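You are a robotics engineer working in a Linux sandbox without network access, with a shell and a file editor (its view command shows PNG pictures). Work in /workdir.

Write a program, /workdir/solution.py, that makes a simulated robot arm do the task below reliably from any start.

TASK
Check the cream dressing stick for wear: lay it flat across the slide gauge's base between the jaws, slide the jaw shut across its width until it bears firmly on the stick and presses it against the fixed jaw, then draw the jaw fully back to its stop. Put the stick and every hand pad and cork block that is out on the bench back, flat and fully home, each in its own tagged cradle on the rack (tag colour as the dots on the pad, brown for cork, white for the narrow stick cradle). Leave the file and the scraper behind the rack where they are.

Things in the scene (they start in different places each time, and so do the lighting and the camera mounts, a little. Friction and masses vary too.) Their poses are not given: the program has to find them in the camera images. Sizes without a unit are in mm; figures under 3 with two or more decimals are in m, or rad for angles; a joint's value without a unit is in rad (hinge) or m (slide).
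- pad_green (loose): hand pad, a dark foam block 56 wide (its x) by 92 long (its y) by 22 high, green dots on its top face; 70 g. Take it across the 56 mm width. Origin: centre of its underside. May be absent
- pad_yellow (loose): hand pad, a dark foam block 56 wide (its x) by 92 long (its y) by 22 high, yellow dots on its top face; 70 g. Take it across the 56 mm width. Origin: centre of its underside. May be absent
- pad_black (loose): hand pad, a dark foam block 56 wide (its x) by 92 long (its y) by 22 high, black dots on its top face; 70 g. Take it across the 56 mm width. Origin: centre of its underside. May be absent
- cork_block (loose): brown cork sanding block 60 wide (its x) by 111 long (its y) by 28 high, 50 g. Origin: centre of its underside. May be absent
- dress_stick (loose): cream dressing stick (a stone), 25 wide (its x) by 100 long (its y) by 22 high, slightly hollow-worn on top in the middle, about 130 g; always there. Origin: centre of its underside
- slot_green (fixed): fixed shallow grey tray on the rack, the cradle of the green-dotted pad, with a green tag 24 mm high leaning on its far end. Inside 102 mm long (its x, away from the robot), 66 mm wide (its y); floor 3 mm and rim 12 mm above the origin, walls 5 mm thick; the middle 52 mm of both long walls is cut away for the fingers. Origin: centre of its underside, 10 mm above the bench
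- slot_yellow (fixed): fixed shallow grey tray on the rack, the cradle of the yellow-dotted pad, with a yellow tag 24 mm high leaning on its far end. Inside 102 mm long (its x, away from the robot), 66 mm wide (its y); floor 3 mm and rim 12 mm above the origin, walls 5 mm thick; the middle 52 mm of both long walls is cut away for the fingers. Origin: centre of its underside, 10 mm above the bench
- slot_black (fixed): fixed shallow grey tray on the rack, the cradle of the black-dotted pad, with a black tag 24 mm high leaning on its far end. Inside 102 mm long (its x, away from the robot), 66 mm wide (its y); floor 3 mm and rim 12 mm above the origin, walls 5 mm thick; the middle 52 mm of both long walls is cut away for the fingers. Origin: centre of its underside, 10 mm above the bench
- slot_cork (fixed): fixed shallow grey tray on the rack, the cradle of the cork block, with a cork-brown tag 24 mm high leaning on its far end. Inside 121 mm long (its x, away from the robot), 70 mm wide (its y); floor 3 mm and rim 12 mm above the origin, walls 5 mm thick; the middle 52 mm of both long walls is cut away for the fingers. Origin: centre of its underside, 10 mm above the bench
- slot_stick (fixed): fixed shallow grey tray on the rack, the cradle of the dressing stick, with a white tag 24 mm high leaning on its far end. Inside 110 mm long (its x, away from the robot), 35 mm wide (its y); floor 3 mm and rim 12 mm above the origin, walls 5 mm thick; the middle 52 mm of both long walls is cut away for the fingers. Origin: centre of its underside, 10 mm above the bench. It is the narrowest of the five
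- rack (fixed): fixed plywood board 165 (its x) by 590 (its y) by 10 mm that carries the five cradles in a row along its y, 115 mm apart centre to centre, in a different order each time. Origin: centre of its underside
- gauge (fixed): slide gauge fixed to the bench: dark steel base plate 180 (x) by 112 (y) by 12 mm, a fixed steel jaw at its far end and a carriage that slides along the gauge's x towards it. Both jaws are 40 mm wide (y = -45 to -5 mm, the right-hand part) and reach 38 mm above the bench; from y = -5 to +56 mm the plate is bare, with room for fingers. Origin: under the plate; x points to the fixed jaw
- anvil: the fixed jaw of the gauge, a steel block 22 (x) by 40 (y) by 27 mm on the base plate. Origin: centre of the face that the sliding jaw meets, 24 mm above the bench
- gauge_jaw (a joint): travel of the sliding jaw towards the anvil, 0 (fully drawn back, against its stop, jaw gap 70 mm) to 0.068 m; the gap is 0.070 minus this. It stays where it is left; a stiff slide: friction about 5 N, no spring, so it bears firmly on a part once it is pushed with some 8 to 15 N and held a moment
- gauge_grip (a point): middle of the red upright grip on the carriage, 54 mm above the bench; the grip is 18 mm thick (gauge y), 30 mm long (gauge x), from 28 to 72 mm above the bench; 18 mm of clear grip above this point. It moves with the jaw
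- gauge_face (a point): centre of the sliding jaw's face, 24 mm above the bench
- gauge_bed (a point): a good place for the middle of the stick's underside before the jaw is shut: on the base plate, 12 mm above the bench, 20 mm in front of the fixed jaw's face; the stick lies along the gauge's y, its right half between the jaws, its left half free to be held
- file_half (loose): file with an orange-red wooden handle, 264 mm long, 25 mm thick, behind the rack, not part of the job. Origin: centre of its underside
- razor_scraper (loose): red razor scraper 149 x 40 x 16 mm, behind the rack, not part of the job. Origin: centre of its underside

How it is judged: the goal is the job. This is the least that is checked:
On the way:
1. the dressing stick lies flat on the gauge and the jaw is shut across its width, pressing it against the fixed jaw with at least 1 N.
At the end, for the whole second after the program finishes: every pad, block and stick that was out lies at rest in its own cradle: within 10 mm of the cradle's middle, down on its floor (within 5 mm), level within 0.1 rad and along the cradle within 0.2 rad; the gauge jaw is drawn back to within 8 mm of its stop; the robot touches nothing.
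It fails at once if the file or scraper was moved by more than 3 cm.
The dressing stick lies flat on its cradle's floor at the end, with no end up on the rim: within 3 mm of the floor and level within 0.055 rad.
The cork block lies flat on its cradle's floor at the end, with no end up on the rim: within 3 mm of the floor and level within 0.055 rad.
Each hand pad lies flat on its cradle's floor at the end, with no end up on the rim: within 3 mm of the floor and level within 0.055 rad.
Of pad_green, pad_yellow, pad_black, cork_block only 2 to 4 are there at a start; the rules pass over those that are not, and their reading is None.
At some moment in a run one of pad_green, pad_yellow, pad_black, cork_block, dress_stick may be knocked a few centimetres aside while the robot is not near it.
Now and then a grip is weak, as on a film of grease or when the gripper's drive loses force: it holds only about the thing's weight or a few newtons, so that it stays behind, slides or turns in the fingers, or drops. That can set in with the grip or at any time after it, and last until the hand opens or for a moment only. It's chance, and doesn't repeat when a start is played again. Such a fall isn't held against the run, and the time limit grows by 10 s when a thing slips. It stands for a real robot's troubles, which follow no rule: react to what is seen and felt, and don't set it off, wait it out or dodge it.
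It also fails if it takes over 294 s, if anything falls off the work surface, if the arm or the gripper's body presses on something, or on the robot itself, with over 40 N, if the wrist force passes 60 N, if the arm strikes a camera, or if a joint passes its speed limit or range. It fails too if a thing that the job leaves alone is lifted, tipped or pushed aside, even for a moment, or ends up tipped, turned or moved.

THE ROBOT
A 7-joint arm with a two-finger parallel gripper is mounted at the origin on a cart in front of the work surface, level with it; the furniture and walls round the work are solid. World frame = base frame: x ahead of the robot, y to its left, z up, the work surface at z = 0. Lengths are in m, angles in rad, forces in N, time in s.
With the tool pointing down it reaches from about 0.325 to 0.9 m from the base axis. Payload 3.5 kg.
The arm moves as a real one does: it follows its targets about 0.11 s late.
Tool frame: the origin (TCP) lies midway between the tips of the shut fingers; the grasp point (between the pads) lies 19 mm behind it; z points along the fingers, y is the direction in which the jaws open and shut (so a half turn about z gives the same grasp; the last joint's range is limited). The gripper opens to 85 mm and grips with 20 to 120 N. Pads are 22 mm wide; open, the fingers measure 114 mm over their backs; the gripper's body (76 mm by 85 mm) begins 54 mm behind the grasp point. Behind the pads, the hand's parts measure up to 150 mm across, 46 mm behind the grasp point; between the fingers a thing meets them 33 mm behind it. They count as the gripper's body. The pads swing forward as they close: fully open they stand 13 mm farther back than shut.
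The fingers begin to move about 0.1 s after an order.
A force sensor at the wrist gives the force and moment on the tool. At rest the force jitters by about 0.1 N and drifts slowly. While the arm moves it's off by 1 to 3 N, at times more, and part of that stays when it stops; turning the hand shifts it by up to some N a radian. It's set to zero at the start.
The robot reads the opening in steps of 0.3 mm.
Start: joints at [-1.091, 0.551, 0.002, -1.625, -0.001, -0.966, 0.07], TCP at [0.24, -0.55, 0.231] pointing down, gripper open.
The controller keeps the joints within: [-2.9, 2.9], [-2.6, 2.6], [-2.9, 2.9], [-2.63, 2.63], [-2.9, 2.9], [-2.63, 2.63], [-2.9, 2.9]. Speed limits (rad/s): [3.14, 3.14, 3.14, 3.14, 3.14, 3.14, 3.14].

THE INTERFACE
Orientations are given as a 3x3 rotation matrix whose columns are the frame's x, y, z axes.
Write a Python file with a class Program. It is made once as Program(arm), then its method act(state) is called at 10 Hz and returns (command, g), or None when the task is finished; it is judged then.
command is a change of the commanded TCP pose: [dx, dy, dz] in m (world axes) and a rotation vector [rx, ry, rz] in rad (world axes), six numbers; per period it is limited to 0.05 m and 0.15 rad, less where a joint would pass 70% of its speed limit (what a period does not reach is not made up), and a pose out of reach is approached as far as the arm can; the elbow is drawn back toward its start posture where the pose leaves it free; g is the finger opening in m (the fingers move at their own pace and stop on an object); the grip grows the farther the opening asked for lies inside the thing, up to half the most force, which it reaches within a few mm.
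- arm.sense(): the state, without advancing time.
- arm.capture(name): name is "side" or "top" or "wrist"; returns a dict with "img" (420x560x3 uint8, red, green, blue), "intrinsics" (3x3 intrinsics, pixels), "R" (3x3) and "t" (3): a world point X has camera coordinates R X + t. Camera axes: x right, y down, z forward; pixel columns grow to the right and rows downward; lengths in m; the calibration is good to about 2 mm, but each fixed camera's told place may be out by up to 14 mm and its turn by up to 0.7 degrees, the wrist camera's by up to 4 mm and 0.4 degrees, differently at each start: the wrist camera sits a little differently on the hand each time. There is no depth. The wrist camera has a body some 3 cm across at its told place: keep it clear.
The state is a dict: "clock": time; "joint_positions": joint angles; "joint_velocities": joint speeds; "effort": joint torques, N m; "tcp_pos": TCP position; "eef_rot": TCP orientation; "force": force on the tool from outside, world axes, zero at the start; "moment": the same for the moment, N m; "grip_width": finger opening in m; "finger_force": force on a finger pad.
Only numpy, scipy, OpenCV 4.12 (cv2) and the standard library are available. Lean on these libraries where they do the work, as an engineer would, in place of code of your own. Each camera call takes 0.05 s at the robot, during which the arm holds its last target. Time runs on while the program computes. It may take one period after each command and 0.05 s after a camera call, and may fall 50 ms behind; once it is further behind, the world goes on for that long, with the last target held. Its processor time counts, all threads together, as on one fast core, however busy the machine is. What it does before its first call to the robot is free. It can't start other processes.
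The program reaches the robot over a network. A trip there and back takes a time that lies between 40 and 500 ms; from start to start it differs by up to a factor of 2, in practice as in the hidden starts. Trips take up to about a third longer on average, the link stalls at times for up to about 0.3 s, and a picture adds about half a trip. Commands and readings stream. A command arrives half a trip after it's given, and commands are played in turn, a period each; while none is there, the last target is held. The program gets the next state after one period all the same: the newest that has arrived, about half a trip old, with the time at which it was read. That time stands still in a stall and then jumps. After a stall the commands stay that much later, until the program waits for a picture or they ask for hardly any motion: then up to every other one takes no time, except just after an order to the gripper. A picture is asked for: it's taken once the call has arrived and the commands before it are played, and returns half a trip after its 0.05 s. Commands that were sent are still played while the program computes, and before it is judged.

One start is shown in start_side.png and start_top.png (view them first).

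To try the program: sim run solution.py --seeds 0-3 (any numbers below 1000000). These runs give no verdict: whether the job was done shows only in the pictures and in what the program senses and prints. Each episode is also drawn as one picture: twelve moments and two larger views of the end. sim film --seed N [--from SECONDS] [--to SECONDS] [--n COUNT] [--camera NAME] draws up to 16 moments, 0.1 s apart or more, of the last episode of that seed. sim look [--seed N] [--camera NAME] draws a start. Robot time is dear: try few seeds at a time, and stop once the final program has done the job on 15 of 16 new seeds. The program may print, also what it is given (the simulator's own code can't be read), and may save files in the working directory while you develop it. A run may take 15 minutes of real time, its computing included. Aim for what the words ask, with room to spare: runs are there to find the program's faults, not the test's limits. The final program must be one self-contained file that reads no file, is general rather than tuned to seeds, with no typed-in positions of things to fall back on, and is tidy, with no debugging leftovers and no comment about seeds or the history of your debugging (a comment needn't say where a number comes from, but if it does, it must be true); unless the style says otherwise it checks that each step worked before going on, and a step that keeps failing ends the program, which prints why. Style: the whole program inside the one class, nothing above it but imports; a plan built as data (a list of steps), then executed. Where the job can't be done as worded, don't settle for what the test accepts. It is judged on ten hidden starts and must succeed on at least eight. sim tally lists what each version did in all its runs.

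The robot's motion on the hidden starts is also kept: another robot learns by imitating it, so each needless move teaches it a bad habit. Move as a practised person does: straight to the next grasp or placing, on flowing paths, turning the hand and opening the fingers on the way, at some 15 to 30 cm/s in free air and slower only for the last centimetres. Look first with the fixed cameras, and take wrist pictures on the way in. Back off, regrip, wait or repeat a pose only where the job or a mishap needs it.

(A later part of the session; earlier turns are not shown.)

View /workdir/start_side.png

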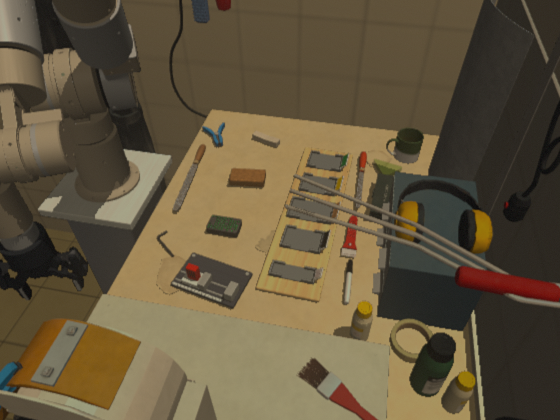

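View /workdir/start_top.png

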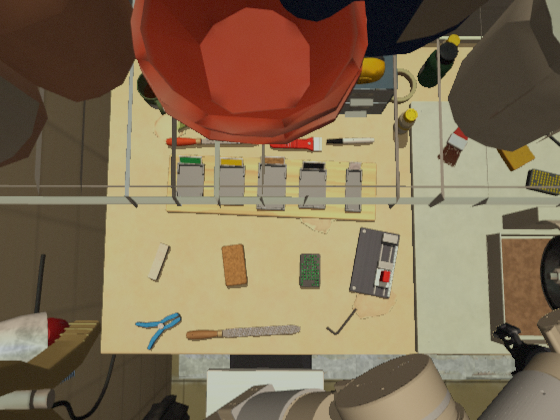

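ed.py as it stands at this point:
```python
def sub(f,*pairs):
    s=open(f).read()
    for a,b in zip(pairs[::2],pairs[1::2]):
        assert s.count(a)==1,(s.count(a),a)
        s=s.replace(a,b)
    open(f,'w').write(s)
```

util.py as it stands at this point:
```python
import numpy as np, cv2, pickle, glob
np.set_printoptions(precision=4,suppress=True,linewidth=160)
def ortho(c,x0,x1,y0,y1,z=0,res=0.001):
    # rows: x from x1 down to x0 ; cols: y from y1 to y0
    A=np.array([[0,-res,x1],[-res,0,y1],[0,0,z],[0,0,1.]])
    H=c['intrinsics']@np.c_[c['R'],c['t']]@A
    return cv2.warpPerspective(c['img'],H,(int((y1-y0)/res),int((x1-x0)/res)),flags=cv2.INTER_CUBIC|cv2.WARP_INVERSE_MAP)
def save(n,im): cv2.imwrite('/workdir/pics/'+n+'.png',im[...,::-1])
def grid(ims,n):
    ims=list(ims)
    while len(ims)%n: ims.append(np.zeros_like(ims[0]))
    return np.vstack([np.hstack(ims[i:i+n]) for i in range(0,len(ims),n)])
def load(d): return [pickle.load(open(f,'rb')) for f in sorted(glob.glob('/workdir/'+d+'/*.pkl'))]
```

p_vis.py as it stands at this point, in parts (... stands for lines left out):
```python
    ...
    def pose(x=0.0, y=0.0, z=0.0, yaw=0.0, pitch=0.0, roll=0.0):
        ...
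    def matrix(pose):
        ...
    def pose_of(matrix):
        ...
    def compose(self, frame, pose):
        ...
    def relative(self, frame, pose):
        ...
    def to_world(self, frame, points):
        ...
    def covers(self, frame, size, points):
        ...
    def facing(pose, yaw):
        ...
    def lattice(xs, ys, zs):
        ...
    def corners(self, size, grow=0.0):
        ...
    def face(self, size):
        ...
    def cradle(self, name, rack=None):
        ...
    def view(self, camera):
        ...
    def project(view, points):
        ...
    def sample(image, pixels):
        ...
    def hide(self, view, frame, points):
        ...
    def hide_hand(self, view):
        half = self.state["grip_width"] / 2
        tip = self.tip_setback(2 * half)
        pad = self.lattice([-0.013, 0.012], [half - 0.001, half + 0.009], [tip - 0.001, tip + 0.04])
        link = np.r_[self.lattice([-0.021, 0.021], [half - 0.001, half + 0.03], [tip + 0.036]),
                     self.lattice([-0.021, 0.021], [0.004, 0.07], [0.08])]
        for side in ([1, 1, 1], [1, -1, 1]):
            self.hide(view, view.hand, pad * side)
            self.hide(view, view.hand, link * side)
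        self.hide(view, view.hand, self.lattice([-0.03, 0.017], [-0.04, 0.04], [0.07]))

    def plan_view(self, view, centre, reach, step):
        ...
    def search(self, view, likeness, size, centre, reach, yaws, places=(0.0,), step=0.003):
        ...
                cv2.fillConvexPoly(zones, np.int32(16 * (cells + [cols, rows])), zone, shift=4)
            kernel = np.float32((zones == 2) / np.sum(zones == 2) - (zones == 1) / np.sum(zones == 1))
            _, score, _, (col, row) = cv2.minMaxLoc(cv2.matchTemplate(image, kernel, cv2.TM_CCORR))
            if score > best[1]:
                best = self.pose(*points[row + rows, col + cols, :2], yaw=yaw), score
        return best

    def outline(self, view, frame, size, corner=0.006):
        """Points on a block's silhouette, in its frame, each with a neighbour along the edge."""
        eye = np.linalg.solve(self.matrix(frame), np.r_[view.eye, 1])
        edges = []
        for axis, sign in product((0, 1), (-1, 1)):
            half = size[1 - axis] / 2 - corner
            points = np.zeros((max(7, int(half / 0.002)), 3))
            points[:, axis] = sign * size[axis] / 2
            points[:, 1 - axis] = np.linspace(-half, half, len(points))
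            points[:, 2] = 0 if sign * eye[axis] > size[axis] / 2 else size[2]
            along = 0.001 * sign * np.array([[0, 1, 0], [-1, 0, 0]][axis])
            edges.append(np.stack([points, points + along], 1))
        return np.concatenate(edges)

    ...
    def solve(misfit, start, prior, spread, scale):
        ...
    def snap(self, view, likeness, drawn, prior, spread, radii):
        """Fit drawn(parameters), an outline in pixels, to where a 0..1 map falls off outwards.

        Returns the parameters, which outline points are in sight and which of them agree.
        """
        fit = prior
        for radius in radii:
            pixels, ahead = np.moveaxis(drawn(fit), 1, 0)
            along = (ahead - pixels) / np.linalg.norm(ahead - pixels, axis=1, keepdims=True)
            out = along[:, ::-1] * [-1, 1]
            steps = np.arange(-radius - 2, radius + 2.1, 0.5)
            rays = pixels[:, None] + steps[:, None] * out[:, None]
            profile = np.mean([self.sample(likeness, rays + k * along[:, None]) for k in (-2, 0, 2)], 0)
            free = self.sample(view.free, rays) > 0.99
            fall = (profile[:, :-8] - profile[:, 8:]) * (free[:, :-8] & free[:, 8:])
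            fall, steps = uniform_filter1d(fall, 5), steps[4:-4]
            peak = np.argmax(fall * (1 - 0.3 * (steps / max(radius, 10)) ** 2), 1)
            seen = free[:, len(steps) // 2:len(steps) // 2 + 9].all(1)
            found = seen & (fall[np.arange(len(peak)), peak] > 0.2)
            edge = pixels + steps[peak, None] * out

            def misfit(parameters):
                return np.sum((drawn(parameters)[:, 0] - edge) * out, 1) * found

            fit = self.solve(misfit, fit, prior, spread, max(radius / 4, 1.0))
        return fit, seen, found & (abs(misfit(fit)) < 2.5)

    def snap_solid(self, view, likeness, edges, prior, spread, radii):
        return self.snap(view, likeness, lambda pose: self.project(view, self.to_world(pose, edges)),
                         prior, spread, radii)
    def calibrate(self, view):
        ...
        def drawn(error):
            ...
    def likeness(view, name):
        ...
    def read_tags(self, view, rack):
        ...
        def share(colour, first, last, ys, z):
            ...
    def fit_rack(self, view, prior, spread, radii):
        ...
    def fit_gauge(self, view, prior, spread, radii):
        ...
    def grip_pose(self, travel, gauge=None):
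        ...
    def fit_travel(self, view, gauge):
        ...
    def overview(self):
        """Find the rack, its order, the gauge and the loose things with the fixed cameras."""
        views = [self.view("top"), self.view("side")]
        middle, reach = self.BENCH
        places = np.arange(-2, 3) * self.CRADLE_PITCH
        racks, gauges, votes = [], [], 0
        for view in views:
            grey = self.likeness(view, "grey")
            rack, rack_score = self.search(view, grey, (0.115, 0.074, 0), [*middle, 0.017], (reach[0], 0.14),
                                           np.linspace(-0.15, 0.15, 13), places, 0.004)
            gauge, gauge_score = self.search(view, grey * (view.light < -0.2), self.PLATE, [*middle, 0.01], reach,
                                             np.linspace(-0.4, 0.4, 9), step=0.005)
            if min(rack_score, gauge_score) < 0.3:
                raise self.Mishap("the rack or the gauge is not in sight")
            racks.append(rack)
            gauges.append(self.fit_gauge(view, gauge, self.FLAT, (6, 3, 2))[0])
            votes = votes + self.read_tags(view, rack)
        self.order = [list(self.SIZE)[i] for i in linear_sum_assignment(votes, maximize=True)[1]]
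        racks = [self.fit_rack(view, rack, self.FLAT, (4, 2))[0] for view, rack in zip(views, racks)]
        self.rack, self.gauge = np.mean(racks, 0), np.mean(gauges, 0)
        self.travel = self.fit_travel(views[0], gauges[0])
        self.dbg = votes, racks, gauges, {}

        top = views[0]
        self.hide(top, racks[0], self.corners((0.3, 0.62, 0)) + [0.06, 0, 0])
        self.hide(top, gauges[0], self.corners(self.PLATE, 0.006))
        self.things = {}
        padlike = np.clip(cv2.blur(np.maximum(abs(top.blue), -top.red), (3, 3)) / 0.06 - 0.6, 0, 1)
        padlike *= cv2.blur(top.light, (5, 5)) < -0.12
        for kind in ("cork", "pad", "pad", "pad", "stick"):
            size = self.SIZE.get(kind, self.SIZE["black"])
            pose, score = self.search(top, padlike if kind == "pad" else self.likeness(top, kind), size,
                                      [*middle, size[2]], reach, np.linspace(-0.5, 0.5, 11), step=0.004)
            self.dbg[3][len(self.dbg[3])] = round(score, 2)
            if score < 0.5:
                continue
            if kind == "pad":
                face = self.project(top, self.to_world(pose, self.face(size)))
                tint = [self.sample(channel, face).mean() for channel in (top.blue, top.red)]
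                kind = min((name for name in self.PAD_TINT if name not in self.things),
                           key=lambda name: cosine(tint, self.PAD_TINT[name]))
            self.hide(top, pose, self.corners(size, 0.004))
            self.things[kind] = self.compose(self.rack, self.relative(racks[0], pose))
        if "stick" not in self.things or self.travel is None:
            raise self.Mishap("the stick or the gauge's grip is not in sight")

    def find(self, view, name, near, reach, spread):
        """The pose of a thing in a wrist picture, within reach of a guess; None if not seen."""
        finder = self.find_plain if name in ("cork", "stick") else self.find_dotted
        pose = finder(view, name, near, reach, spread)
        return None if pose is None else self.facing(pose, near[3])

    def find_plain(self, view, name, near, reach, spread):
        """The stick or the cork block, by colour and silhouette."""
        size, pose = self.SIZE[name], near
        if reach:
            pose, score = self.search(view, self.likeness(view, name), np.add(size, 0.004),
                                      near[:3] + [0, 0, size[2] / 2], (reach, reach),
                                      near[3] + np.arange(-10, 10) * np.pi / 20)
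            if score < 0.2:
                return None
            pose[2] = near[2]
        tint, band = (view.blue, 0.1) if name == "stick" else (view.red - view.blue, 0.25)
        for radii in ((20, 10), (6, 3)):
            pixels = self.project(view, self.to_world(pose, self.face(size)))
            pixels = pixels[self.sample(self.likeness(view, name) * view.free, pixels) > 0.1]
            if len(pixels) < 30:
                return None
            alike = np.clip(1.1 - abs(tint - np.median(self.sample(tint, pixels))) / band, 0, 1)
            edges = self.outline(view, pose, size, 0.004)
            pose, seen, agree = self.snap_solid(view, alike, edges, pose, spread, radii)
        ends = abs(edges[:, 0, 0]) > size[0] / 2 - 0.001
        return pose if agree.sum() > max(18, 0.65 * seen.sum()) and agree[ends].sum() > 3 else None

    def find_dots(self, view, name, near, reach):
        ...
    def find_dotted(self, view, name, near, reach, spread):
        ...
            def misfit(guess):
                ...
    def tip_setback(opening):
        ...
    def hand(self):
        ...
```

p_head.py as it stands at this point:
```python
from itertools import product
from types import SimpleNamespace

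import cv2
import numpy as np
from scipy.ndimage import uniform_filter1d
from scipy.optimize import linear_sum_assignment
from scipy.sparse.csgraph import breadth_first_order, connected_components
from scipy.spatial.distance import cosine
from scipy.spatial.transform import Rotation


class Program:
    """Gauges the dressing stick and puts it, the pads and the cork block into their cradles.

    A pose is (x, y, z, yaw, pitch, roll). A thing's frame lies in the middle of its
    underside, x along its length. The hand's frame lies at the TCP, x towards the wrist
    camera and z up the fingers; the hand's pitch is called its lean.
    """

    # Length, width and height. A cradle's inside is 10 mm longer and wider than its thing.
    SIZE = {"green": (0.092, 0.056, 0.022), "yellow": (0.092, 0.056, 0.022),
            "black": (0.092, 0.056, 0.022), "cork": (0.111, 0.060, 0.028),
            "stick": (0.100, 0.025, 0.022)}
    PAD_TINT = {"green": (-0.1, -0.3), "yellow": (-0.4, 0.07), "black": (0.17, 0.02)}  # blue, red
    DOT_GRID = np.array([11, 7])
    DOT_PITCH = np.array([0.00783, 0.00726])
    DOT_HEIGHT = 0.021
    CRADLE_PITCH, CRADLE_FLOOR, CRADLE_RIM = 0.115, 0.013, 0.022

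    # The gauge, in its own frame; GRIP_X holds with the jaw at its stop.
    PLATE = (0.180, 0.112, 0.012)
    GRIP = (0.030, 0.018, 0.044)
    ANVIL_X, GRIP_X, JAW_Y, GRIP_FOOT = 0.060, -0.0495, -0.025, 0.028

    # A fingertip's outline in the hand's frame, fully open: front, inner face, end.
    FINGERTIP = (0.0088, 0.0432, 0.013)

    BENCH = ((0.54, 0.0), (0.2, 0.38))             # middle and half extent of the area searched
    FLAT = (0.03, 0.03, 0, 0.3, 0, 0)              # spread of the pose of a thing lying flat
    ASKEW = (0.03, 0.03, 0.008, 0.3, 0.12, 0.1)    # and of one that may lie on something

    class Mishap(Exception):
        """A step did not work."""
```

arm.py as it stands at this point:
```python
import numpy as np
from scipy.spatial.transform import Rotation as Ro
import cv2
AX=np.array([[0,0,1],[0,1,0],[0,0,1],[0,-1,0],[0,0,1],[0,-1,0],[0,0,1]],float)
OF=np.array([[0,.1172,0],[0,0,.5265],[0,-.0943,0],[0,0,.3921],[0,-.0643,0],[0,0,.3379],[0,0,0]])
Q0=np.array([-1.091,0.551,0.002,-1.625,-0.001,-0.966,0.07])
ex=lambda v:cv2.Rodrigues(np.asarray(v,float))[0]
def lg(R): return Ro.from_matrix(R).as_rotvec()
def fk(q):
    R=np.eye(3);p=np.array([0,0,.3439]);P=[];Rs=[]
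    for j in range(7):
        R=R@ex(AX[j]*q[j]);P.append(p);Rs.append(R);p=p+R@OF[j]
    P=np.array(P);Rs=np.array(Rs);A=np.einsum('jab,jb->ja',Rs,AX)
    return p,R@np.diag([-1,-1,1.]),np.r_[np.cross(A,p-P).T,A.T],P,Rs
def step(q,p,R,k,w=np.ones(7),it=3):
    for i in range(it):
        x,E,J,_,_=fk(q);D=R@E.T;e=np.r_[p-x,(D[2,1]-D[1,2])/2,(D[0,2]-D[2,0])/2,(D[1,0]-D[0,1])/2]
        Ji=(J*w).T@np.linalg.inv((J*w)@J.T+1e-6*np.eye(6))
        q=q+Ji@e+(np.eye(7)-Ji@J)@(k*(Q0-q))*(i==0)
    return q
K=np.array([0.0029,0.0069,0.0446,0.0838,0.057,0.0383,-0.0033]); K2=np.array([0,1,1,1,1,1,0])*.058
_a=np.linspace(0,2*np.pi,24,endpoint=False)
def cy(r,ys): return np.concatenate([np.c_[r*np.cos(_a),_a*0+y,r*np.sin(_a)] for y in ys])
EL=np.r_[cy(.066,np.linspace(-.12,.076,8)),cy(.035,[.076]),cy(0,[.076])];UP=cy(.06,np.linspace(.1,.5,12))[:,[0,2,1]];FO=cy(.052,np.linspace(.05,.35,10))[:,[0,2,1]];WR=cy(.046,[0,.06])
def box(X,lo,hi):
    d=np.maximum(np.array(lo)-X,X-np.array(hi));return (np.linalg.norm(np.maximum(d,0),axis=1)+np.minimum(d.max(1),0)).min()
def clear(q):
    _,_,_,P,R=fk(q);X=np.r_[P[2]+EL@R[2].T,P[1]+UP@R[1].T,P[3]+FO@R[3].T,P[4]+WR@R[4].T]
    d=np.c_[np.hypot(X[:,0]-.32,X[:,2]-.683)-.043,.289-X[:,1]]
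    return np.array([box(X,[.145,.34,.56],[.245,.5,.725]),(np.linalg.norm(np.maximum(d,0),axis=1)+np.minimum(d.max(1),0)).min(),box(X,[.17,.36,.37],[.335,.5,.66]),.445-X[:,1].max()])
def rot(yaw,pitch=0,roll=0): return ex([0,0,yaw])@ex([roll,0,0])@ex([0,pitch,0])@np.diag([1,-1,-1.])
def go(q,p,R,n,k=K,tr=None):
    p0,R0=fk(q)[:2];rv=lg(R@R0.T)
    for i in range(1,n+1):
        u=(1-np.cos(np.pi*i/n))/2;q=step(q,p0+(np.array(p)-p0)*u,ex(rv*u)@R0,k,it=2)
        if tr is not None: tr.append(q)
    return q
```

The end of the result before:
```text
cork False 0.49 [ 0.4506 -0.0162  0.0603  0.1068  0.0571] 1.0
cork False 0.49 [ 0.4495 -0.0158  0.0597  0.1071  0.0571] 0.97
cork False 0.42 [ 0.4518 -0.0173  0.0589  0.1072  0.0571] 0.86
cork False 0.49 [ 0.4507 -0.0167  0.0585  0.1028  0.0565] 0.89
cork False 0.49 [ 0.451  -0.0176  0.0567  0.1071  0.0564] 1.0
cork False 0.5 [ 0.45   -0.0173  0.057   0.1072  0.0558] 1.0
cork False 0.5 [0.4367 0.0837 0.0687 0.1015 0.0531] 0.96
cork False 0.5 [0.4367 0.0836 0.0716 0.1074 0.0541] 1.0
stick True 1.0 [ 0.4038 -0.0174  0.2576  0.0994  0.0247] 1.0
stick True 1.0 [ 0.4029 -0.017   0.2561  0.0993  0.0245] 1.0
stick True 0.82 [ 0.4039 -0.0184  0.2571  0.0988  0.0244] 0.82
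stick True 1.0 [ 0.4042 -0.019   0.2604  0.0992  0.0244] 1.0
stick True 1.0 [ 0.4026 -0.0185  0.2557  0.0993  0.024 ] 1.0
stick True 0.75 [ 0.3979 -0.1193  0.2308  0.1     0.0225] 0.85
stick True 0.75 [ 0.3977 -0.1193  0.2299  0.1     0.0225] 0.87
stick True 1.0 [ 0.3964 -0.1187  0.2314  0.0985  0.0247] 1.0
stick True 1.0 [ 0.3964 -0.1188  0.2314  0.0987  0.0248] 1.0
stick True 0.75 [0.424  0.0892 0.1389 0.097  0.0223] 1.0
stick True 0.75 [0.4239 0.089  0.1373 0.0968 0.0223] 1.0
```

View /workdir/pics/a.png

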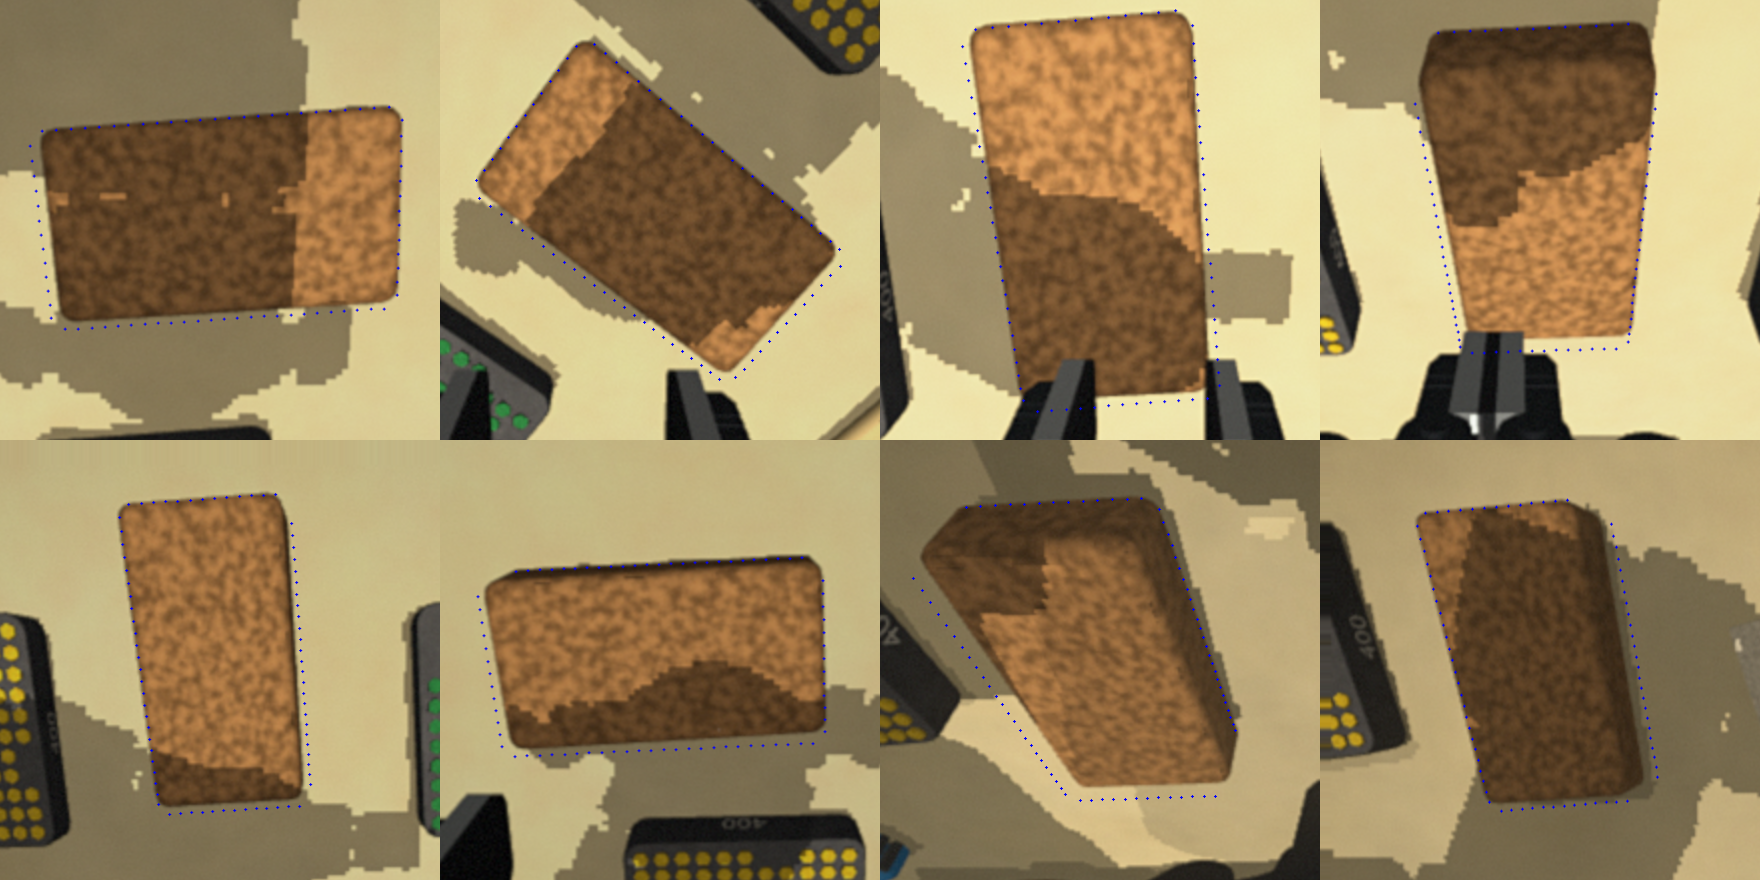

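```bash
cd /workdir; export OMP_NUM_THREADS=1; python3 - <<'E'
from ed import sub
s=open('p_vis.py').read()
a=s.index('        self.dbg = votes');b=s.index('    def find(self, view')
s=s[:a]+'''        self.things = {}
        for view, rack, gauge in zip(views, racks, gauges):
            self.spot_things(view, rack, gauge)
        if "stick" not in self.things or self.travel is None:
            raise self.Mishap("the stick or the gauge's grip is not in sight")
        self.rack_as_seen = dict(zip(("top", "side"), racks))

    def spot_things(self, view, rack, gauge):
        """Add the things on the bench that a fixed camera shows and that are not yet known."""
        self.hide(view, rack, self.corners((0.3, 0.62, 0)) + [0.06, 0, 0])
        self.hide(view, gauge, self.corners(self.PLATE, 0.008))
        for name, pose in self.things.items():
            self.hide(view, self.compose(rack, self.relative(self.rack, pose)), self.corners(self.SIZE[name], 0.012))
        padlike = np.clip(cv2.blur(np.maximum(abs(view.blue), -view.red), (3, 3)) / 0.06 - 0.6, 0, 1)
        padlike *= cv2.blur(view.light, (5, 5)) < -0.12
        for kind in [name for name in ("cork", *self.PAD_TINT, "stick") if name not in self.things]:
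            size = self.SIZE[kind]
            pose, score = self.search(view, padlike if kind in self.PAD_TINT else self.likeness(view, kind), size,
                                      [*self.BENCH[0], size[2]], self.BENCH[1], np.linspace(-0.5, 0.5, 11),
                                      step=0.004)
            if score < 0.45:
                continue
            name = kind
            if kind in self.PAD_TINT:
                face = self.project(view, self.to_world(pose, self.face(size)))
                tint = [self.sample(channel, face).mean() for channel in (view.blue, view.red)]
                name = min(self.PAD_TINT.keys() - self.things.keys(), key=lambda n: cosine(tint, self.PAD_TINT[n]))
            self.hide(view, pose, self.corners(size, 0.006))
            self.things[name] = self.compose(self.rack, self.relative(rack, pose))

'''+s[b:]
open('p_vis.py','w').write(s)
sub('p_vis.py','corner=0.006):','corner=0.006, bevel=0.0):','points[:, axis] = sign * size[axis] / 2','points[:, axis] = sign * (size[axis] - 0.7 * bevel) / 2',
'= 0 if sign * eye[axis] > size[axis] / 2 else size[2]','= bevel if sign * eye[axis] > size[axis] / 2 else size[2] - bevel',
'max(radius / 4, 1.0)','max(radius / 4, 2.0)','abs(misfit(fit)) < 2.5','abs(misfit(fit)) < 3',
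'tint, band = (view.blue, 0.1) if name == "stick" else (view.red - view.blue, 0.25)','tint, band, bevel = (view.blue, 0.1, 0.001) if name == "stick" else (view.red - view.blue, 0.25, 0.0035)',
'self.outline(view, pose, size, 0.004)','self.outline(view, pose, size, 0.004, bevel)',
'''        link = np.r_[self.lattice([-0.021, 0.021], [half - 0.001, half + 0.03], [tip + 0.036]),
                     self.lattice([-0.021, 0.021], [0.004, 0.07], [0.08])]''','''        link = np.r_[self.lattice([-0.02, 0.019], [half - 0.001, half + 0.018], [tip + 0.036]),
                     self.lattice([-0.02, 0.02], [0.004, 0.07], [0.08])]''',
'[-0.03, 0.017], [-0.04, 0.04], [0.07]','[-0.03, 0.012], [-0.04, 0.04], [0.07]',
'''        for radius in radii:
''','''        for radius in radii:
''')
sub('p_head.py','    class Mishap','''    # The arm: each joint's axis and the offset to the next, and the shoulder's height.
    AXES = np.array([[0, 0, 1], [0, 1, 0], [0, 0, 1], [0, -1, 0], [0, 0, 1], [0, -1, 0], [0, 0, 1.0]])
    LINKS = np.array([[0, 0.1172, 0], [0, 0, 0.5265], [0, -0.0943, 0], [0, 0, 0.3921],
                      [0, -0.0643, 0], [0, 0, 0.3379], [0, 0, 0]])
    SHOULDER = (0, 0, 0.3439)

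    # Boxes the arm stays out of, margins included: the left wall, and the heat gun and mallet on it.
    KEEP_OUT = np.array([[[-1, 0.425, -1], [2, 1, 2]],
                         [[0.12, 0.315, 0.36], [0.30, 1, 0.75]],
                         [[0.275, 0.28, 0.64], [0.365, 1, 0.73]]])

    LEANS = (0.0, 0.15, 0.3, 0.4, 0.5, 0.6)
    FAST, NEAR, SLOW = 0.26, 0.13, 0.045           # speeds, m/s
    CARRY = 0.056                                  # height of a carried thing's underside
    HOVER = 0.08                                   # height of the empty hand over a thing
    ATTEMPTS = 6

    class Mishap''')
E
cat > p_plan.py <<'E'
    def __init__(self, arm):
        cv2.setNumThreads(1)
        self.arm = arm
        self.state = self.target = self.posture = None
        self.opening = 0.085
        self.mount = self.mount_error = None
        self.rack = self.rack_as_seen = self.order = self.gauge = self.travel = None
        self.things = {}                           # name -> last known pose
        self.measured = set()                      # what the wrist camera has seen
        self.unsettled = set()                     # things that may not lie flat on the bench
        self.held = self.in_hand = self.held_width = self.free_force = None
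        self.commands = self.run()

    def act(self, state):
        self.state = state
        return next(self.commands, None)

    # ------------------------------------------------------------------ the plan

    def make_plan(self):
        """Work from right to left, so that there is room to draw a thing away from the wall."""
        plan = [("open_jaw",)] if self.travel > 0.035 else []
        for name in sorted(self.things, key=lambda name: self.things[name][1]):
            if name == "stick":
                plan += [("lay_in_gauge",), ("shut_jaw",), ("open_jaw",)]
            plan.append(("stow", name))
        return plan + [("check_rack",)]

    def run(self):
        self.target = self.pose(*self.START, yaw=self.hand()[3])
        self.posture = np.array(self.state["joint_positions"])
        try:
            self.view("wrist")
            self.overview()
            for step in self.make_plan():
                yield from self.execute(*step)
            print("Done: the stick is gauged and everything is in its cradle.")
        except self.Mishap as mishap:
            print(f"Giving up: {mishap}")

    def execute(self, action, *args):
        title = " ".join((action, *args))
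        for _ in range(self.ATTEMPTS):
            try:
                return (yield from getattr(self, action)(*args))
            except self.Mishap as mishap:
                print(f"{self.state['clock']:.1f} s, {title}: {mishap}")
            yield from self.let_go()
        raise self.Mishap(f"{title} failed {self.ATTEMPTS} times")

    # ------------------------------------------------------------------ the steps

    def stow(self, name):
        yield from self.pick(name, self.cradle(name), (0.0, 0.008, -0.008, 0.014, -0.014, 0.024, -0.024))
        yield from self.put(name, lambda: self.cradle(name))
        yield from self.move(self.above(self.target, self.HOVER), self.NEAR)
        view = yield from self.look()
        if not self.is_home(view, name):
            raise self.Mishap("it is not fully home")

    def lay_in_gauge(self):
        yield from self.pick("stick", self.bed(), (0.01, 0.016, 0.024, 0.0))
        yield from self.put("stick", self.bed)
        yield from self.go_over(self.above(self.jaw_grasp(self.travel), 0.092), 0.046)
        view = yield from self.look()
        if not self.update(view, "stick", 0.02, self.FLAT) or not self.between_jaws():
            raise self.Mishap("the stick does not lie between the jaws")

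    def shut_jaw(self):
        if not self.between_jaws():
            yield from self.open_jaw()
            yield from self.lay_in_gauge()
        width = self.SIZE["stick"][1]
        gap = 0.07 - (yield from self.slide_jaw(0.07 - width, force=12.0, hold=4))
        if abs(gap - width) > 0.004:
            self.measured.discard("stick")
            raise self.Mishap(f"the jaw stopped at a gap of {1000 * gap:.0f} mm")
        print(f"The stick gauges {1000 * gap:.0f} mm.")

    def open_jaw(self):
        travel = yield from self.slide_jaw(0.0, force=-9.0, hold=0)
        if travel > 0.004:
            raise self.Mishap(f"the jaw stopped {1000 * travel:.0f} mm short of its stop")
        yield from self.release(0.046)

    def check_rack(self):
        """Withdraw to where the whole rack is in sight, and see that nothing has come out again."""
        yield from self.go_over(self.compose(self.rack, self.pose(-0.01, 0, 0.24)), 0.085)
        view = yield from self.look()
        strays = [name for name in self.things if not self.is_in_cradle(view, name)]
        for name in strays:
            self.update(view, name, 0.1, self.FLAT)
        for name in strays:
            yield from self.stow(name)

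    # ------------------------------------------------------------------ the gauge

    def bed(self):
        """The stick's place in the gauge; midway between the jaws where their gap is narrow."""
        x = self.ANVIL_X - min(0.02, (0.07 - self.travel) / 2)
        return self.compose(self.gauge, self.pose(x, 0.006, self.PLATE[2], np.pi / 2))

    def between_jaws(self):
        offset = self.facing(self.relative(self.bed(), self.things["stick"]), 0)
        return "stick" in self.measured and np.all(abs(offset[[0, 1, 3]]) < [0.018, 0.007, 0.15])

    def jaw_grasp(self, travel):
        """The fingers take the red grip by its ends, turned as they are for the stick."""
        lean = self.target[4] if abs(self.target[3] - self.gauge[3] - np.pi / 2) < 0.3 else 0
        return self.compose(self.grip_pose(travel), self.pose(0, -0.01 * lean, 0.024, np.pi / 2, lean))

    def slide_jaw(self, goal, force, hold):
        """Slide the jaw until it bears with the given force near the goal; returns its travel."""
        if self.held != "grip":
            over = self.above(self.jaw_grasp(self.travel), 0.092)
            if np.linalg.norm(over[:3] - self.target[:3]) > 0.02:
                yield from self.go_over(over, 0.046)
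                yield from self.look()
            grasp = self.jaw_grasp(self.travel)
            yield from self.move(self.above(grasp, 0.084), self.NEAR, grasp, self.NEAR)
            self.free_force = np.array(self.state["force"])
            yield from self.grip("grip", self.GRIP[0])
        ahead, sign = self.matrix(self.gauge)[:3, 0], np.sign(force)

        def travel_at(pose):
            return self.relative(self.grip_pose(0), pose)[0]

        def bears():
            return sign * (self.free_force - self.state["force"]) @ ahead > abs(force)

        try:
            near = self.target + np.r_[ahead * (goal - sign * 0.002 - travel_at(self.target)), 0, 0, 0]
            yield from self.move(near, self.SLOW)
            while not bears():
                if sign * (travel_at(self.target) - goal) > 0.008:
                    self.measured.discard("stick")
                    raise self.Mishap("the jaw meets nothing")
                self.check_hold()
                yield self.command(self.target + np.r_[ahead * sign * 0.0004, 0, 0, 0])
            yield from self.wait(hold)
        finally:
            self.travel = travel_at(self.hand())
        return self.travel

    # ------------------------------------------------------------------ picking and placing

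    def pick(self, name, place, offsets):
        """Grasp a thing in such a way that the arm can also put it down at the given place."""
        size = self.SIZE[name]
        for _ in range(5):
            grasp, opening = self.plan_grasp(name, self.things[name], place, offsets)
            drawing = grasp is None
            over = self.above(self.hook(name, self.things[name]), self.HOVER) if drawing else self.approach(grasp)
            yield from self.go_over(over, 0.05 if drawing else opening)
            yield from self.locate(name)
            grasp, opening = self.plan_grasp(name, self.things[name], place, offsets)
            if grasp is None or drawing:
                yield from self.draw_clear(name, place, offsets)
            elif np.linalg.norm(self.approach(grasp)[:2] - self.target[:2]) < 0.04:
                break
        else:
            raise self.Mishap("it cannot be brought within reach")
        if self.purchase(name, self.things[name], grasp) < 0.004:
            raise self.Mishap("there is no room for the fingers")
        self.opening = opening
        entry = self.above(grasp, grasp[2] + size[2] + 0.012)
        if abs(grasp[3] - self.target[3]) > 0.3:
            entry = self.above(grasp, self.target[2])
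        yield from self.move(entry, self.NEAR, self.above(grasp, grasp[2] + 0.008), self.NEAR, grasp, self.SLOW)
        self.unsettled.add(name)
        yield from self.grip(name, size[1])
        self.in_hand = self.relative(self.hand(), self.facing(self.things[name], grasp[3])) * [1, 0, 1, 0, 1, 0]

    def put(self, name, place):
        """Carry the held thing to place(), look at both there, set it down and open the fingers."""
        size = self.SIZE[name]
        yield from self.go_over(self.hand_for(self.above(place(), self.CARRY), self.in_hand))
        yield from self.look()
        self.check_hold()
        opening = size[1] + 0.016
        goal = self.hand_for(place(), self.in_hand)
        lean = np.clip(goal[4], -0.3, self.LEANS[-1])
        goal[4] = lean if self.reachable(np.r_[goal[:4], lean, 0]) else self.target[4]
        underside = self.to_world(self.compose(goal, self.in_hand), self.corners(size)[::2])
        goal[:2] += place()[:2] - underside[:, :2].mean(0)
        goal[2] += place()[2] + 0.0007 - underside[:, 2].min()
        goal[2] += max(0.0, self.lift_needed(goal, (size[1], opening), name) - 0.002)
        yield from self.move(self.above(goal, goal[2] + 0.034), self.SLOW * 2,
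                             self.above(goal, goal[2] + 0.013), self.SLOW * 2, goal, self.SLOW, touch=6.0)
        yield from self.release(opening)

    def draw_clear(self, name, place, offsets):
        """Draw a thing from under the wall tools with two fingertips, until it can be grasped."""
        start = self.facing(self.things[name], 0)
        for way in np.arange(0.02, 0.26, 0.01):
            end = self.pose(start[0], start[1] - way, start[2], np.clip(-0.2, start[3] - 0.5, start[3] + 0.5))
            if self.plan_grasp(name, end + self.pose(-0.005, 0.012, yaw=0.05), place, offsets[:1])[0] is not None:
                break
        behind, last = self.hook(name, start), self.hook(name, end, 0.0)
        if not self.reachable(behind):
            raise self.Mishap("it lies too near the wall")
        lift = max(0.0, *(self.lift_needed(pose, (0.05,), name) for pose in np.linspace(behind, last, 12)))
        if lift > 0.008:
            raise self.Mishap("there is no room to draw it away from the wall")
        behind[2] = last[2] = behind[2] + lift
        self.opening = 0.05
        yield from self.move(self.above(behind, behind[2] + 0.035), self.NEAR, behind, self.NEAR,
                             self.above(self.hook(name, start, 0.0), behind[2]), self.SLOW, last, self.NEAR,
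                             self.above(self.hook(name, end, 0.005), behind[2] + 0.006), self.SLOW)
        self.things[name] = end

    def hook(self, name, pose, gap=0.009):
        """The hand leaning over a thing from the right, its fingertips behind the left side."""
        _, width, height = self.SIZE[name]
        level = self.facing(pose, 0) * [1, 1, 1, 1, 0, 0]
        return self.compose(level, self.pose(0, width / 2 + 0.02 + gap, height - 0.01, -np.pi / 2, 0.68))

    def plan_grasp(self, name, pose, place, offsets):
        """The most upright grasp that keeps the arm off the wall, and its opening, or Nones."""
        width = self.SIZE[name][1]
        pose = self.facing(pose, place[3] / 4 if pose[1] > self.gauge[1] + 0.1 else 0.8)
        best = None, None, -np.inf
        for lean in self.LEANS:
            def grasp_at(offset):
                hand = self.compose(pose, self.pose(offset - 0.008 * lean, pitch=lean))
                tip = 0.011 * np.sin(abs(hand[4])) - self.tip_setback(width) * np.cos(hand[4])
                return self.pose(*hand[:2], hand[2] + 0.003 + tip, hand[3], min(hand[4], self.LEANS[-1]))

            grasp = grasp_at(offsets[0])
            end = self.hand_for(place, self.relative(grasp, pose))
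            if not all(map(self.reachable, (grasp, self.above(end, end[2] + 0.05), self.approach(grasp)))):
                continue
            for offset, play in product(offsets, (0.02, 0.012, 0.006)):
                grasp = grasp_at(offset)
                lift = max(0.0, self.lift_needed(grasp, (width, width + play), name))
                merit = 0.3 * play - lift - 0.2 * abs(offset - offsets[0]) - 0.01 * lean
                if merit > best[2]:
                    best = self.above(grasp, grasp[2] + lift), width + play, merit
                if lift < 0.001:
                    return best[:2]
        return best[:2]

    def purchase(self, name, pose, grasp):
        """How far the fingertips reach down a thing's sides."""
        tips = self.to_world(self.relative(pose, grasp), self.hand_points(self.SIZE[name][1]))
        return self.SIZE[name][2] - tips[:, 2].min()

    def approach(self, grasp):
        """Where the hand looks at a thing from: above the grasp and part of the way up its lean."""
        back = self.matrix(grasp)[:3, 2]
        return self.above(grasp + np.r_[0.05 * back, 0, 0, 0], max(self.HOVER, grasp[2] + 0.06))

    def hand_for(self, pose, in_hand):
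        return self.pose_of(self.matrix(pose) @ np.linalg.inv(self.matrix(in_hand))) * [1, 1, 1, 1, 1, 0]

    @staticmethod
    def above(pose, z):
        return np.r_[pose[:2], z, pose[3:]]

    # ------------------------------------------------------------------ looking on the way

    def look(self):
        """Take a wrist picture, and correct the held thing, the rack and the gauge by it."""
        yield from self.wait(1)
        view = self.view("wrist")
        if self.held in self.things:
            self.fit_held(view)
        fixtures = SimpleNamespace(**{**vars(view), "free": view.free.copy()})
        for name, pose in self.things.items():
            self.hide(fixtures, pose, self.corners(self.SIZE[name], 0.002))
        for name, fit in (("rack", self.fit_rack), ("gauge", self.fit_gauge)):
            known = name in self.measured
            pose, seen, agree = fit(fixtures, getattr(self, name), (0.0005, 0.0005, 0, 0.001, 0, 0) if known
                                    else (0.01, 0.01, 0, 0.01, 0, 0), (14, 6, 3) if known else (45, 20, 8, 3))
            if agree.sum() > max(40, 0.7 * seen.sum()):
                self.learn(name, pose)
        travel = self.fit_travel(view, self.gauge) if "gauge" in self.measured else None
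        if travel is not None:
            self.travel = travel
        return view

    def learn(self, fixture, pose):
        """Take a fixture's new pose; what only the fixed cameras have seen shifts with it."""
        shift = (pose - getattr(self, fixture)) * [1, 1, 0, 0, 0, 0]
        for name, other in {"rack": self.rack, "gauge": self.gauge, **self.things}.items():
            if name not in self.measured:
                other += shift
        setattr(self, fixture, pose)
        self.measured.add(fixture)

    def fit_held(self, view):
        """Measure how the held thing sits in the fingers, where it may have slid or turned."""
        frame = self.compose(view.hand, self.in_hand)
        local = SimpleNamespace(**{**vars(view), "T": view.T @ self.matrix(frame)})
        local.eye = np.linalg.inv(local.T)[:3, 3]
        slip = self.find(local, self.held, self.pose(), 0, (0.01, 0.001, 0.002, 0.01, 0.1, 0))
        if slip is not None:
            shifted = abs(slip[2]) > 0.003 or abs(slip[4]) > 0.06
            if not shifted:
                slip = self.find(local, self.held, self.pose(), 0, (0.01, 0.001, 0, 0.01, 0, 0))
        if slip is not None:
            self.in_hand = self.compose(self.in_hand, slip * [1, 1, 1, 0, 1, 0])
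        self.things[self.held] = self.compose(view.hand, self.in_hand)

    def update(self, view, name, reach, spread):
        pose = self.find(view, name, self.things[name] * [1, 1, 1, 1, 0, 0], reach, spread)
        if pose is not None:
            self.things[name] = pose
            self.measured.add(name)
        return pose is not None

    def locate(self, name):
        """Measure a thing and its neighbours from here or, if it is gone, from higher up."""
        view = yield from self.look()
        if not self.update(view, name, 0.06, self.FLAT):
            x, y = self.things[name][:2]
            yield from self.go_over(self.pose(np.clip(x, 0.46, 0.66), np.clip(y, -0.25, 0.03), 0.22), 0.085)
            view = yield from self.look()
            if not self.update(view, name, 0.16, self.FLAT):
                raise self.Mishap("it is not in sight")
        if name in self.unsettled:
            self.settle(view, name)
        for other, pose in self.things.items():
            if other != name and other not in self.unsettled and np.linalg.norm((pose - self.things[name])[:2]) < 0.14:
                self.update(view, other, 0.04, self.FLAT)

    def settle(self, view, name):
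        """Find the height and tilt of a thing that was let go: it rests on what lies under it."""
        for _ in range(3):
            pose = self.things[name]
            heights = self.ground(self.to_world(pose, self.face(self.SIZE[name]) * [1.22, 1.55, 0]), name, 0.0)
            flat = np.ptp(heights) < 0.001
            pose[2] = heights.max() if flat else (heights.max() + np.median(heights)) / 2
            self.update(view, name, 0, self.FLAT if flat else self.ASKEW)

    def is_home(self, view, name):
        """Whether all four corners of the thing are seen inside the cradle, and down."""
        home = self.things[name] = self.cradle(name)
        if not self.update(view, name, 0, self.ASKEW):
            return False
        corners = self.corners(self.SIZE[name])[::2]
        errors = self.to_world(self.relative(home, self.things[name]), corners) - corners
        return np.all(abs(errors) < 0.006)

    def is_in_cradle(self, view, name):
        pose = self.find(view, name, self.cradle(name), 0, self.FLAT)
        return pose is not None and np.linalg.norm((pose - self.cradle(name))[:2]) < 0.01

    # ------------------------------------------------------------------ room for the hand and arm

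    def ground(self, points, ignore, margin):
        """The height of what lies under each point."""
        jaw = self.pose(self.ANVIL_X - 0.103 + self.travel, self.JAW_Y)
        blocks = [(self.rack, (0.165, 0.59, 0.01)), (self.gauge, self.PLATE), (self.grip_pose(self.travel), self.GRIP),
                  (self.compose(self.gauge, self.pose(self.ANVIL_X + 0.011, self.JAW_Y)), (0.022, 0.04, 0.038)),
                  (self.compose(self.gauge, jaw), (0.066, 0.04, 0.038))]
        for name, (length, width, _) in self.SIZE.items():
            home = self.cradle(name)
            along = np.r_[self.matrix(home)[:3, 0], 0, 0, 0]
            wall = (length / 2 - 0.016, width + 0.02, self.CRADLE_RIM - self.CRADLE_FLOOR)
            blocks += [(home, (length + 0.02, width + 0.02, 0)),
                       (home + along * (0.026 + wall[0] / 2), wall), (home - along * (0.026 + wall[0] / 2), wall),
                       (home + along * (length / 2 + 0.017), (0.018, width + 0.014, 0.032))]
        blocks += [(pose, self.SIZE[name]) for name, pose in self.things.items() if name != ignore]
        return np.max([self.covers(pose, np.add(size, 2 * margin), points) * (pose[2] + size[2])
                       for pose, size in blocks], 0)

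    def hand_points(self, opening):
        """The low points of the fingertips, the knuckles, the gripper's body and the camera."""
        half, tip = opening / 2, self.tip_setback(opening)
        left = np.r_[self.lattice([-0.011, 0, 0.011], [half, half + 0.008], tip + np.array([0, 0.01, 0.02])),
                     self.lattice([-0.019, 0, 0.019], [half, half + 0.02], [tip + 0.036]),
                     self.lattice([-0.019, 0, 0.019], [0.045, 0.06, 0.075], [0.065]),
                     self.lattice([-0.038, 0.038], [0, 0.02, 0.04], [0.073]),
                     self.lattice([0.06, 0.09], [0, 0.02], [0.128])]
        return np.r_[left, left * [1, -1, 1]]

    def lift_needed(self, hand, openings, ignore):
        """How much higher the hand must be to keep 2.5 mm above everything but the ignored thing."""
        points = self.to_world(hand, np.concatenate([self.hand_points(opening) for opening in openings]))
        return np.max(self.ground(points, ignore, 0.0025) + 0.0025 - points[:, 2])

    def arm_frames(self, joints):
        """Origins and orientations of the seven links; the last origin is the TCP."""
        turns = Rotation.from_rotvec(self.AXES * joints[:, None]).as_matrix()
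        turns = np.array(list(accumulate(turns, np.matmul)))
        links = np.einsum("jab,jb->ja", turns, self.LINKS)
        return self.SHOULDER + np.cumsum(links, 0) - links, turns

    def reachable(self, hand):
        """Whether the arm, its elbow settled as the controller settles it, stays off the wall."""
        goal = self.matrix(hand)[:3, :3] * [-1, 1, -1]
        bearing = np.arctan2(hand[1], hand[0])
        joints = np.array([bearing, 0.9, 0, -1.6, 0, -0.8, bearing - hand[3]])
        for _ in range(10):
            origins, turns = self.arm_frames(joints)
            axes = np.einsum("jab,jb->ja", turns, self.AXES)
            jacobian = np.c_[np.cross(axes, origins[-1] - origins), axes].T
            error = np.r_[hand[:3] - origins[-1], cv2.Rodrigues(goal @ turns[-1].T)[0].ravel()]
            pull = (self.posture - joints) * [0, 1, 1, 1, 1, 1, 0]
            change = pull + jacobian.T @ np.linalg.solve(jacobian @ jacobian.T + 1e-6 * np.eye(6),
                                                         error - jacobian @ pull)
            joints = joints + change / max(1.0, 2 * abs(change).max())
        angles = np.linspace(0, 2 * np.pi, 24)
        ring = np.c_[np.cos(angles), np.ones(24), np.sin(angles)]
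        housings = np.concatenate([origins[link] + ring * [radius, side, radius] @ turns[link].T
                                   for link, radius, side in ((2, 0.066, 0.076), (2, 0.066, 0.03), (2, 0.066, -0.02),
                                                              (2, 0.03, 0.076), (4, 0.046, 0.06))])[:, None]
        strikes = ((housings > self.KEEP_OUT[:, 0]) & (housings < self.KEEP_OUT[:, 1])).all(2).any()
        return not strikes and joints[3] < -0.55 and abs(joints[6]) < 2.8 and abs(error).max() < 0.01

    # ------------------------------------------------------------------ moving

    def command(self, pose):
        turn = Rotation.from_matrix(self.matrix(pose)[:3, :3] @ self.matrix(self.target)[:3, :3].T)
        change = np.r_[pose[:3] - self.target[:3], turn.as_rotvec()]
        self.target = pose.copy()
        return change, self.opening

    def wait(self, periods):
        for _ in range(periods):
            yield self.command(self.target)

    def move(self, *legs, touch=None, guarded=True, opening=None):
        """Flow through pose, speed, pose, speed, ... with rounded corners.

        With touch, an upward force of that size ends the move. A new opening is taken on the
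        second leg, once the fingers are clear.
        """
        poses = np.array([self.target, *legs[::2]])
        ways = np.diff(poses, axis=0)
        wrists = np.array([self.to_world(pose, self.LINKS[5]) - self.SHOULDER for pose in poses])
        bends = np.arccos(np.clip((np.sum(wrists ** 2, 1) - 0.433) / 0.413, -1, 1))
        durations = np.max([np.linalg.norm(ways[:, :3], axis=1) / legs[1::2],
                            np.linalg.norm(ways[:, 3:], axis=1) / 1.2, abs(np.diff(bends)) / 0.9], 0)
        times = np.r_[0, np.cumsum(durations + 1e-6)]
        window = np.linspace(-0.3, 0, 31)
        force = np.array(self.state["force"])
        for now in np.arange(0.1, times[-1] + 0.4, 0.1):
            if opening is not None and now >= times[min(1, len(times) - 2)]:
                self.opening = opening
            yield self.command(np.array([np.interp(now + window, times, axis).mean() for axis in poses.T]))
            push = self.state["force"] - force
            if touch and push[2] > touch:
                yield self.command(self.above(self.target, self.hand()[2]))
                return
            if guarded:
                self.check_hold()
                if np.linalg.norm(push) > 25:
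                    raise self.Mishap("the hand struck something")

    def go_over(self, goal, opening=None):
        """Rise, and cross to a pose above the bench, round the red grip and the wall tools."""
        start = self.target
        height = self.HOVER - 0.015
        if self.held in self.things:
            height = start[2] + self.CARRY - self.compose(start, self.in_hand)[2]
        elif min(np.linalg.norm((pose - self.grip_pose(self.travel))[:2]) for pose in (start, goal)) < 0.04:
            height = 0.092
        route = [self.above(start, max(height, start[2])), goal]
        if self.held == "stick":
            aside = np.r_[0.045 * self.matrix(self.gauge)[:3, 1], 0, 0, 0]
            route[1:1] = [pose + aside for pose in route if self.covers(self.gauge, self.PLATE, pose)]
        for shift in np.arange(0, 0.2, 0.03):
            middle = (route[-2] + goal) / 2 - self.pose(y=shift)
            if all(pose[1] < 0 or self.reachable(pose) for pose in (middle, (route[-2] + middle) / 2, (middle + goal) / 2)):
                break
        route.insert(-1, middle)
        legs = [part for pose in route for part in (pose, self.FAST)]
        legs[1] = self.NEAR
        yield from self.move(*legs, opening=opening)

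    def grip(self, name, width):
        self.opening = width - 0.008
        for period in range(12):
            before = self.state["grip_width"], self.state["clock"]
            yield from self.wait(1)
            now = self.state["grip_width"]
            if now < width + 0.004 and abs(now - before[0]) < 0.001 and self.state["clock"] > before[1]:
                break
        if abs(now - width) > 0.005:
            raise self.Mishap(f"the fingers closed to {1000 * now:.0f} mm")
        self.held, self.held_width = name, now

    def check_hold(self):
        """Follow the held thing, and notice when the fingers close on air."""
        if self.held is None:
            return
        if self.state["grip_width"] < self.held_width - 0.0035:
            name, self.held = self.held, None
            if name in self.things:
                self.things[name][2] = self.ground(self.things[name][:3], name, 0.0)
            raise self.Mishap("it slipped from the fingers")
        if self.held in self.things:
            self.things[self.held] = self.compose(self.hand(), self.in_hand)

    def release(self, opening):
        if self.held in self.things:
            self.things[self.held] = self.compose(self.target, self.in_hand)
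        self.held, self.opening = None, opening
        for _ in range(12):
            yield from self.wait(1)
            if self.state["grip_width"] > opening - 0.008:
                break

    def let_go(self):
        """After a mishap: stop pressing, set down what is still held, open the fingers and rise."""
        yield from self.move(self.hand() * [1, 1, 1, 1, 1, 0], self.FAST, guarded=False)
        if self.held in self.things:
            corners = self.to_world(self.compose(self.target, self.in_hand), self.corners(self.SIZE[self.held]))
            fall = np.min(corners[:, 2] - self.ground(corners, self.held, 0.005))
            yield from self.move(self.above(self.target, self.target[2] - max(0.0, fall - 0.002)), self.SLOW,
                                 touch=4.0, guarded=False)
        yield from self.release(min(0.085, self.state["grip_width"] + 0.016))
        yield from self.move(self.above(self.target, max(self.target[2], 0.092)), self.NEAR, guarded=False)

E
python3 - <<'E'
from ed import sub
sub('p_head.py','import product','import accumulate, product','    SHOULDER = (0, 0, 0.3439)\n','    SHOULDER = (0, 0, 0.3439)\n    START = (0.24, -0.55, 0.231)                   # the TCP\'s first target\n')
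E
cat > dbg_tail.py <<'E'

import pickle as _pk, time as _tm, zlib as _zl
_Base=Program
class Program(_Base):
    def __init__(s,arm):
        s._log=[];s._pics=[];s._f=None;o=s
        class A:
            def capture(a,n):
                c=arm.capture(n);d=dict(c,name=n,st=o.state,snap=_pk.dumps({k:v for k,v in vars(o).items() if k[0]!='_' and k not in('arm','commands')}))
                if o._f is None:
                    nm='/workdir/runs/%x.pkl'%(_tm.time_ns()//1000);o._f=open(nm,'wb');print(nm)
                _pk.dump(('pic',d),o._f);return c
            def sense(a): return arm.sense()
        super().__init__(A());np.set_printoptions(precision=4,suppress=True,linewidth=160)
    def act(s,st):
        r=super().act(st)
        _pk.dump(('log',(st,s.target,s.opening,s.held)),s._f);s._f.flush()
        return r
E
cat > mk.sh <<'E'
cat p_head.py p_plan.py p_vis.py > solution.py; cat solution.py dbg_tail.py > dbg.py
E
cat > ru.py <<'E'
from util import *
import sys,re,os
from types import SimpleNamespace as NS
from solution import Program
def rd(seed):
    f=open('/workdir/runs/s%s.pkl'%seed,'rb');L=[];P=[]
    try:
        while 1: k,d=pickle.load(f);(L if k=='log' else P).append(d)
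    except Exception: pass
    return L,P
def at(c):
    p=Program(NS(capture=lambda n:c));vars(p).update(pickle.loads(c['snap']));return p
def look(p):
    g=p.look()
    try:
        while 1: next(g)
    except StopIteration as e: return e.value
E
cat > go.sh <<'E'
sh mk.sh; sim run ${2:-dbg.py} --seeds $1 > out.txt; python3 - <<'F'
import re,os
t=open('out.txt').read()
for b in re.split(r'(?m)^(?=seed \d+:)',t):
    m=re.search(r'/workdir/runs/\w+\.pkl',b)
    if m: os.rename(m[0],'runs/s%s.pkl'%re.match(r'seed (\d+)',b)[1])
F
grep -v -E "runs/|printed:" out.txt | sed 's/peaks (.*limit)//'
E
mkdir -p runs; sh mk.sh; python3 - <<'E'
from ru import *
import time
for d in load('d0'):
    p=Program(NS(capture=lambda n:d[n]));t=time.time();p.act(d['st']);print('%.2f'%(time.time()-t),[(n[0],round(x[1].item(),2),(lambda g:g if g is None else round(g[4].item(),2))(p.plan_grasp(n,x,p.cradle(n),(0,))[0])) for n,x in sorted(p.things.items(),key=lambda a:-a[1][1])])
E
```

```text
0.59 [('s', 0.3, None), ('b', 0.09, 0.4), ('g', -0.13, 0.15)]
0.43 [('s', 0.3, None), ('c', 0.2, 0.6), ('y', 0.09, 0.5), ('b', -0.13, 0.0)]
0.42 [('g', 0.3, None), ('y', 0.2, None), ('s', 0.1, 0.5), ('b', -0.01, 0.0), ('c', -0.12, 0.3)]
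0.43 [('y', 0.28, None), ('c', 0.18, None), ('s', -0.02, 0.0), ('g', -0.13, 0.3)]
0.43 [('g', 0.29, None), ('b', -0.02, 0.0), ('s', -0.11, 0.4)]
0.44 [('b', 0.3, None), ('y', 0.19, None), ('g', 0.09, 0.4), ('c', -0.02, 0.0), ('s', -0.12, 0.0)]
0.37 [('y', 0.19, None), ('s', 0.09, None), ('g', -0.02, 0.3)]
0.42 [('s', 0.29, None), ('y', 0.08, 0.5), ('b', -0.12, 0.15)]
0.35 [('g', 0.28, None), ('b', 0.18, 0.6), ('s', 0.08, 0.3), ('y', -0.03, 0.15)]
0.46 [('c', 0.3, None), ('s', 0.19, 0.6), ('g', 0.09, 0.4), ('y', -0.01, 0.0), ('b', -0.12, 0.0)]
0.33 [('c', 0.31, None), ('g', 0.2, None), ('y', 0.1, 0.4), ('b', -0.0, 0.0), ('s', -0.11, 0.0)]
0.36 [('c', 0.29, None), ('b', 0.19, None), ('y', 0.08, 0.5), ('s', -0.01, 0.0), ('g', -0.13, 0.15)]
0.44 [('s', 0.3, None), ('b', 0.2, None), ('y', 0.09, 0.4), ('c', -0.01, 0.15), ('g', -0.12, 0.4)]
0.35 [('g', 0.3, None), ('y', 0.2, None), ('c', 0.09, 0.4), ('s', -0.01, 0.0)]
0.36 [('y', 0.3, None), ('s', 0.18, 0.6), ('c', 0.08, 0.5), ('g', -0.03, 0.4), ('b', -0.12, 0.0)]
0.50 [('c', 0.09, 0.5), ('s', -0.02, 0.0), ('b', -0.11, 0.3)]
```

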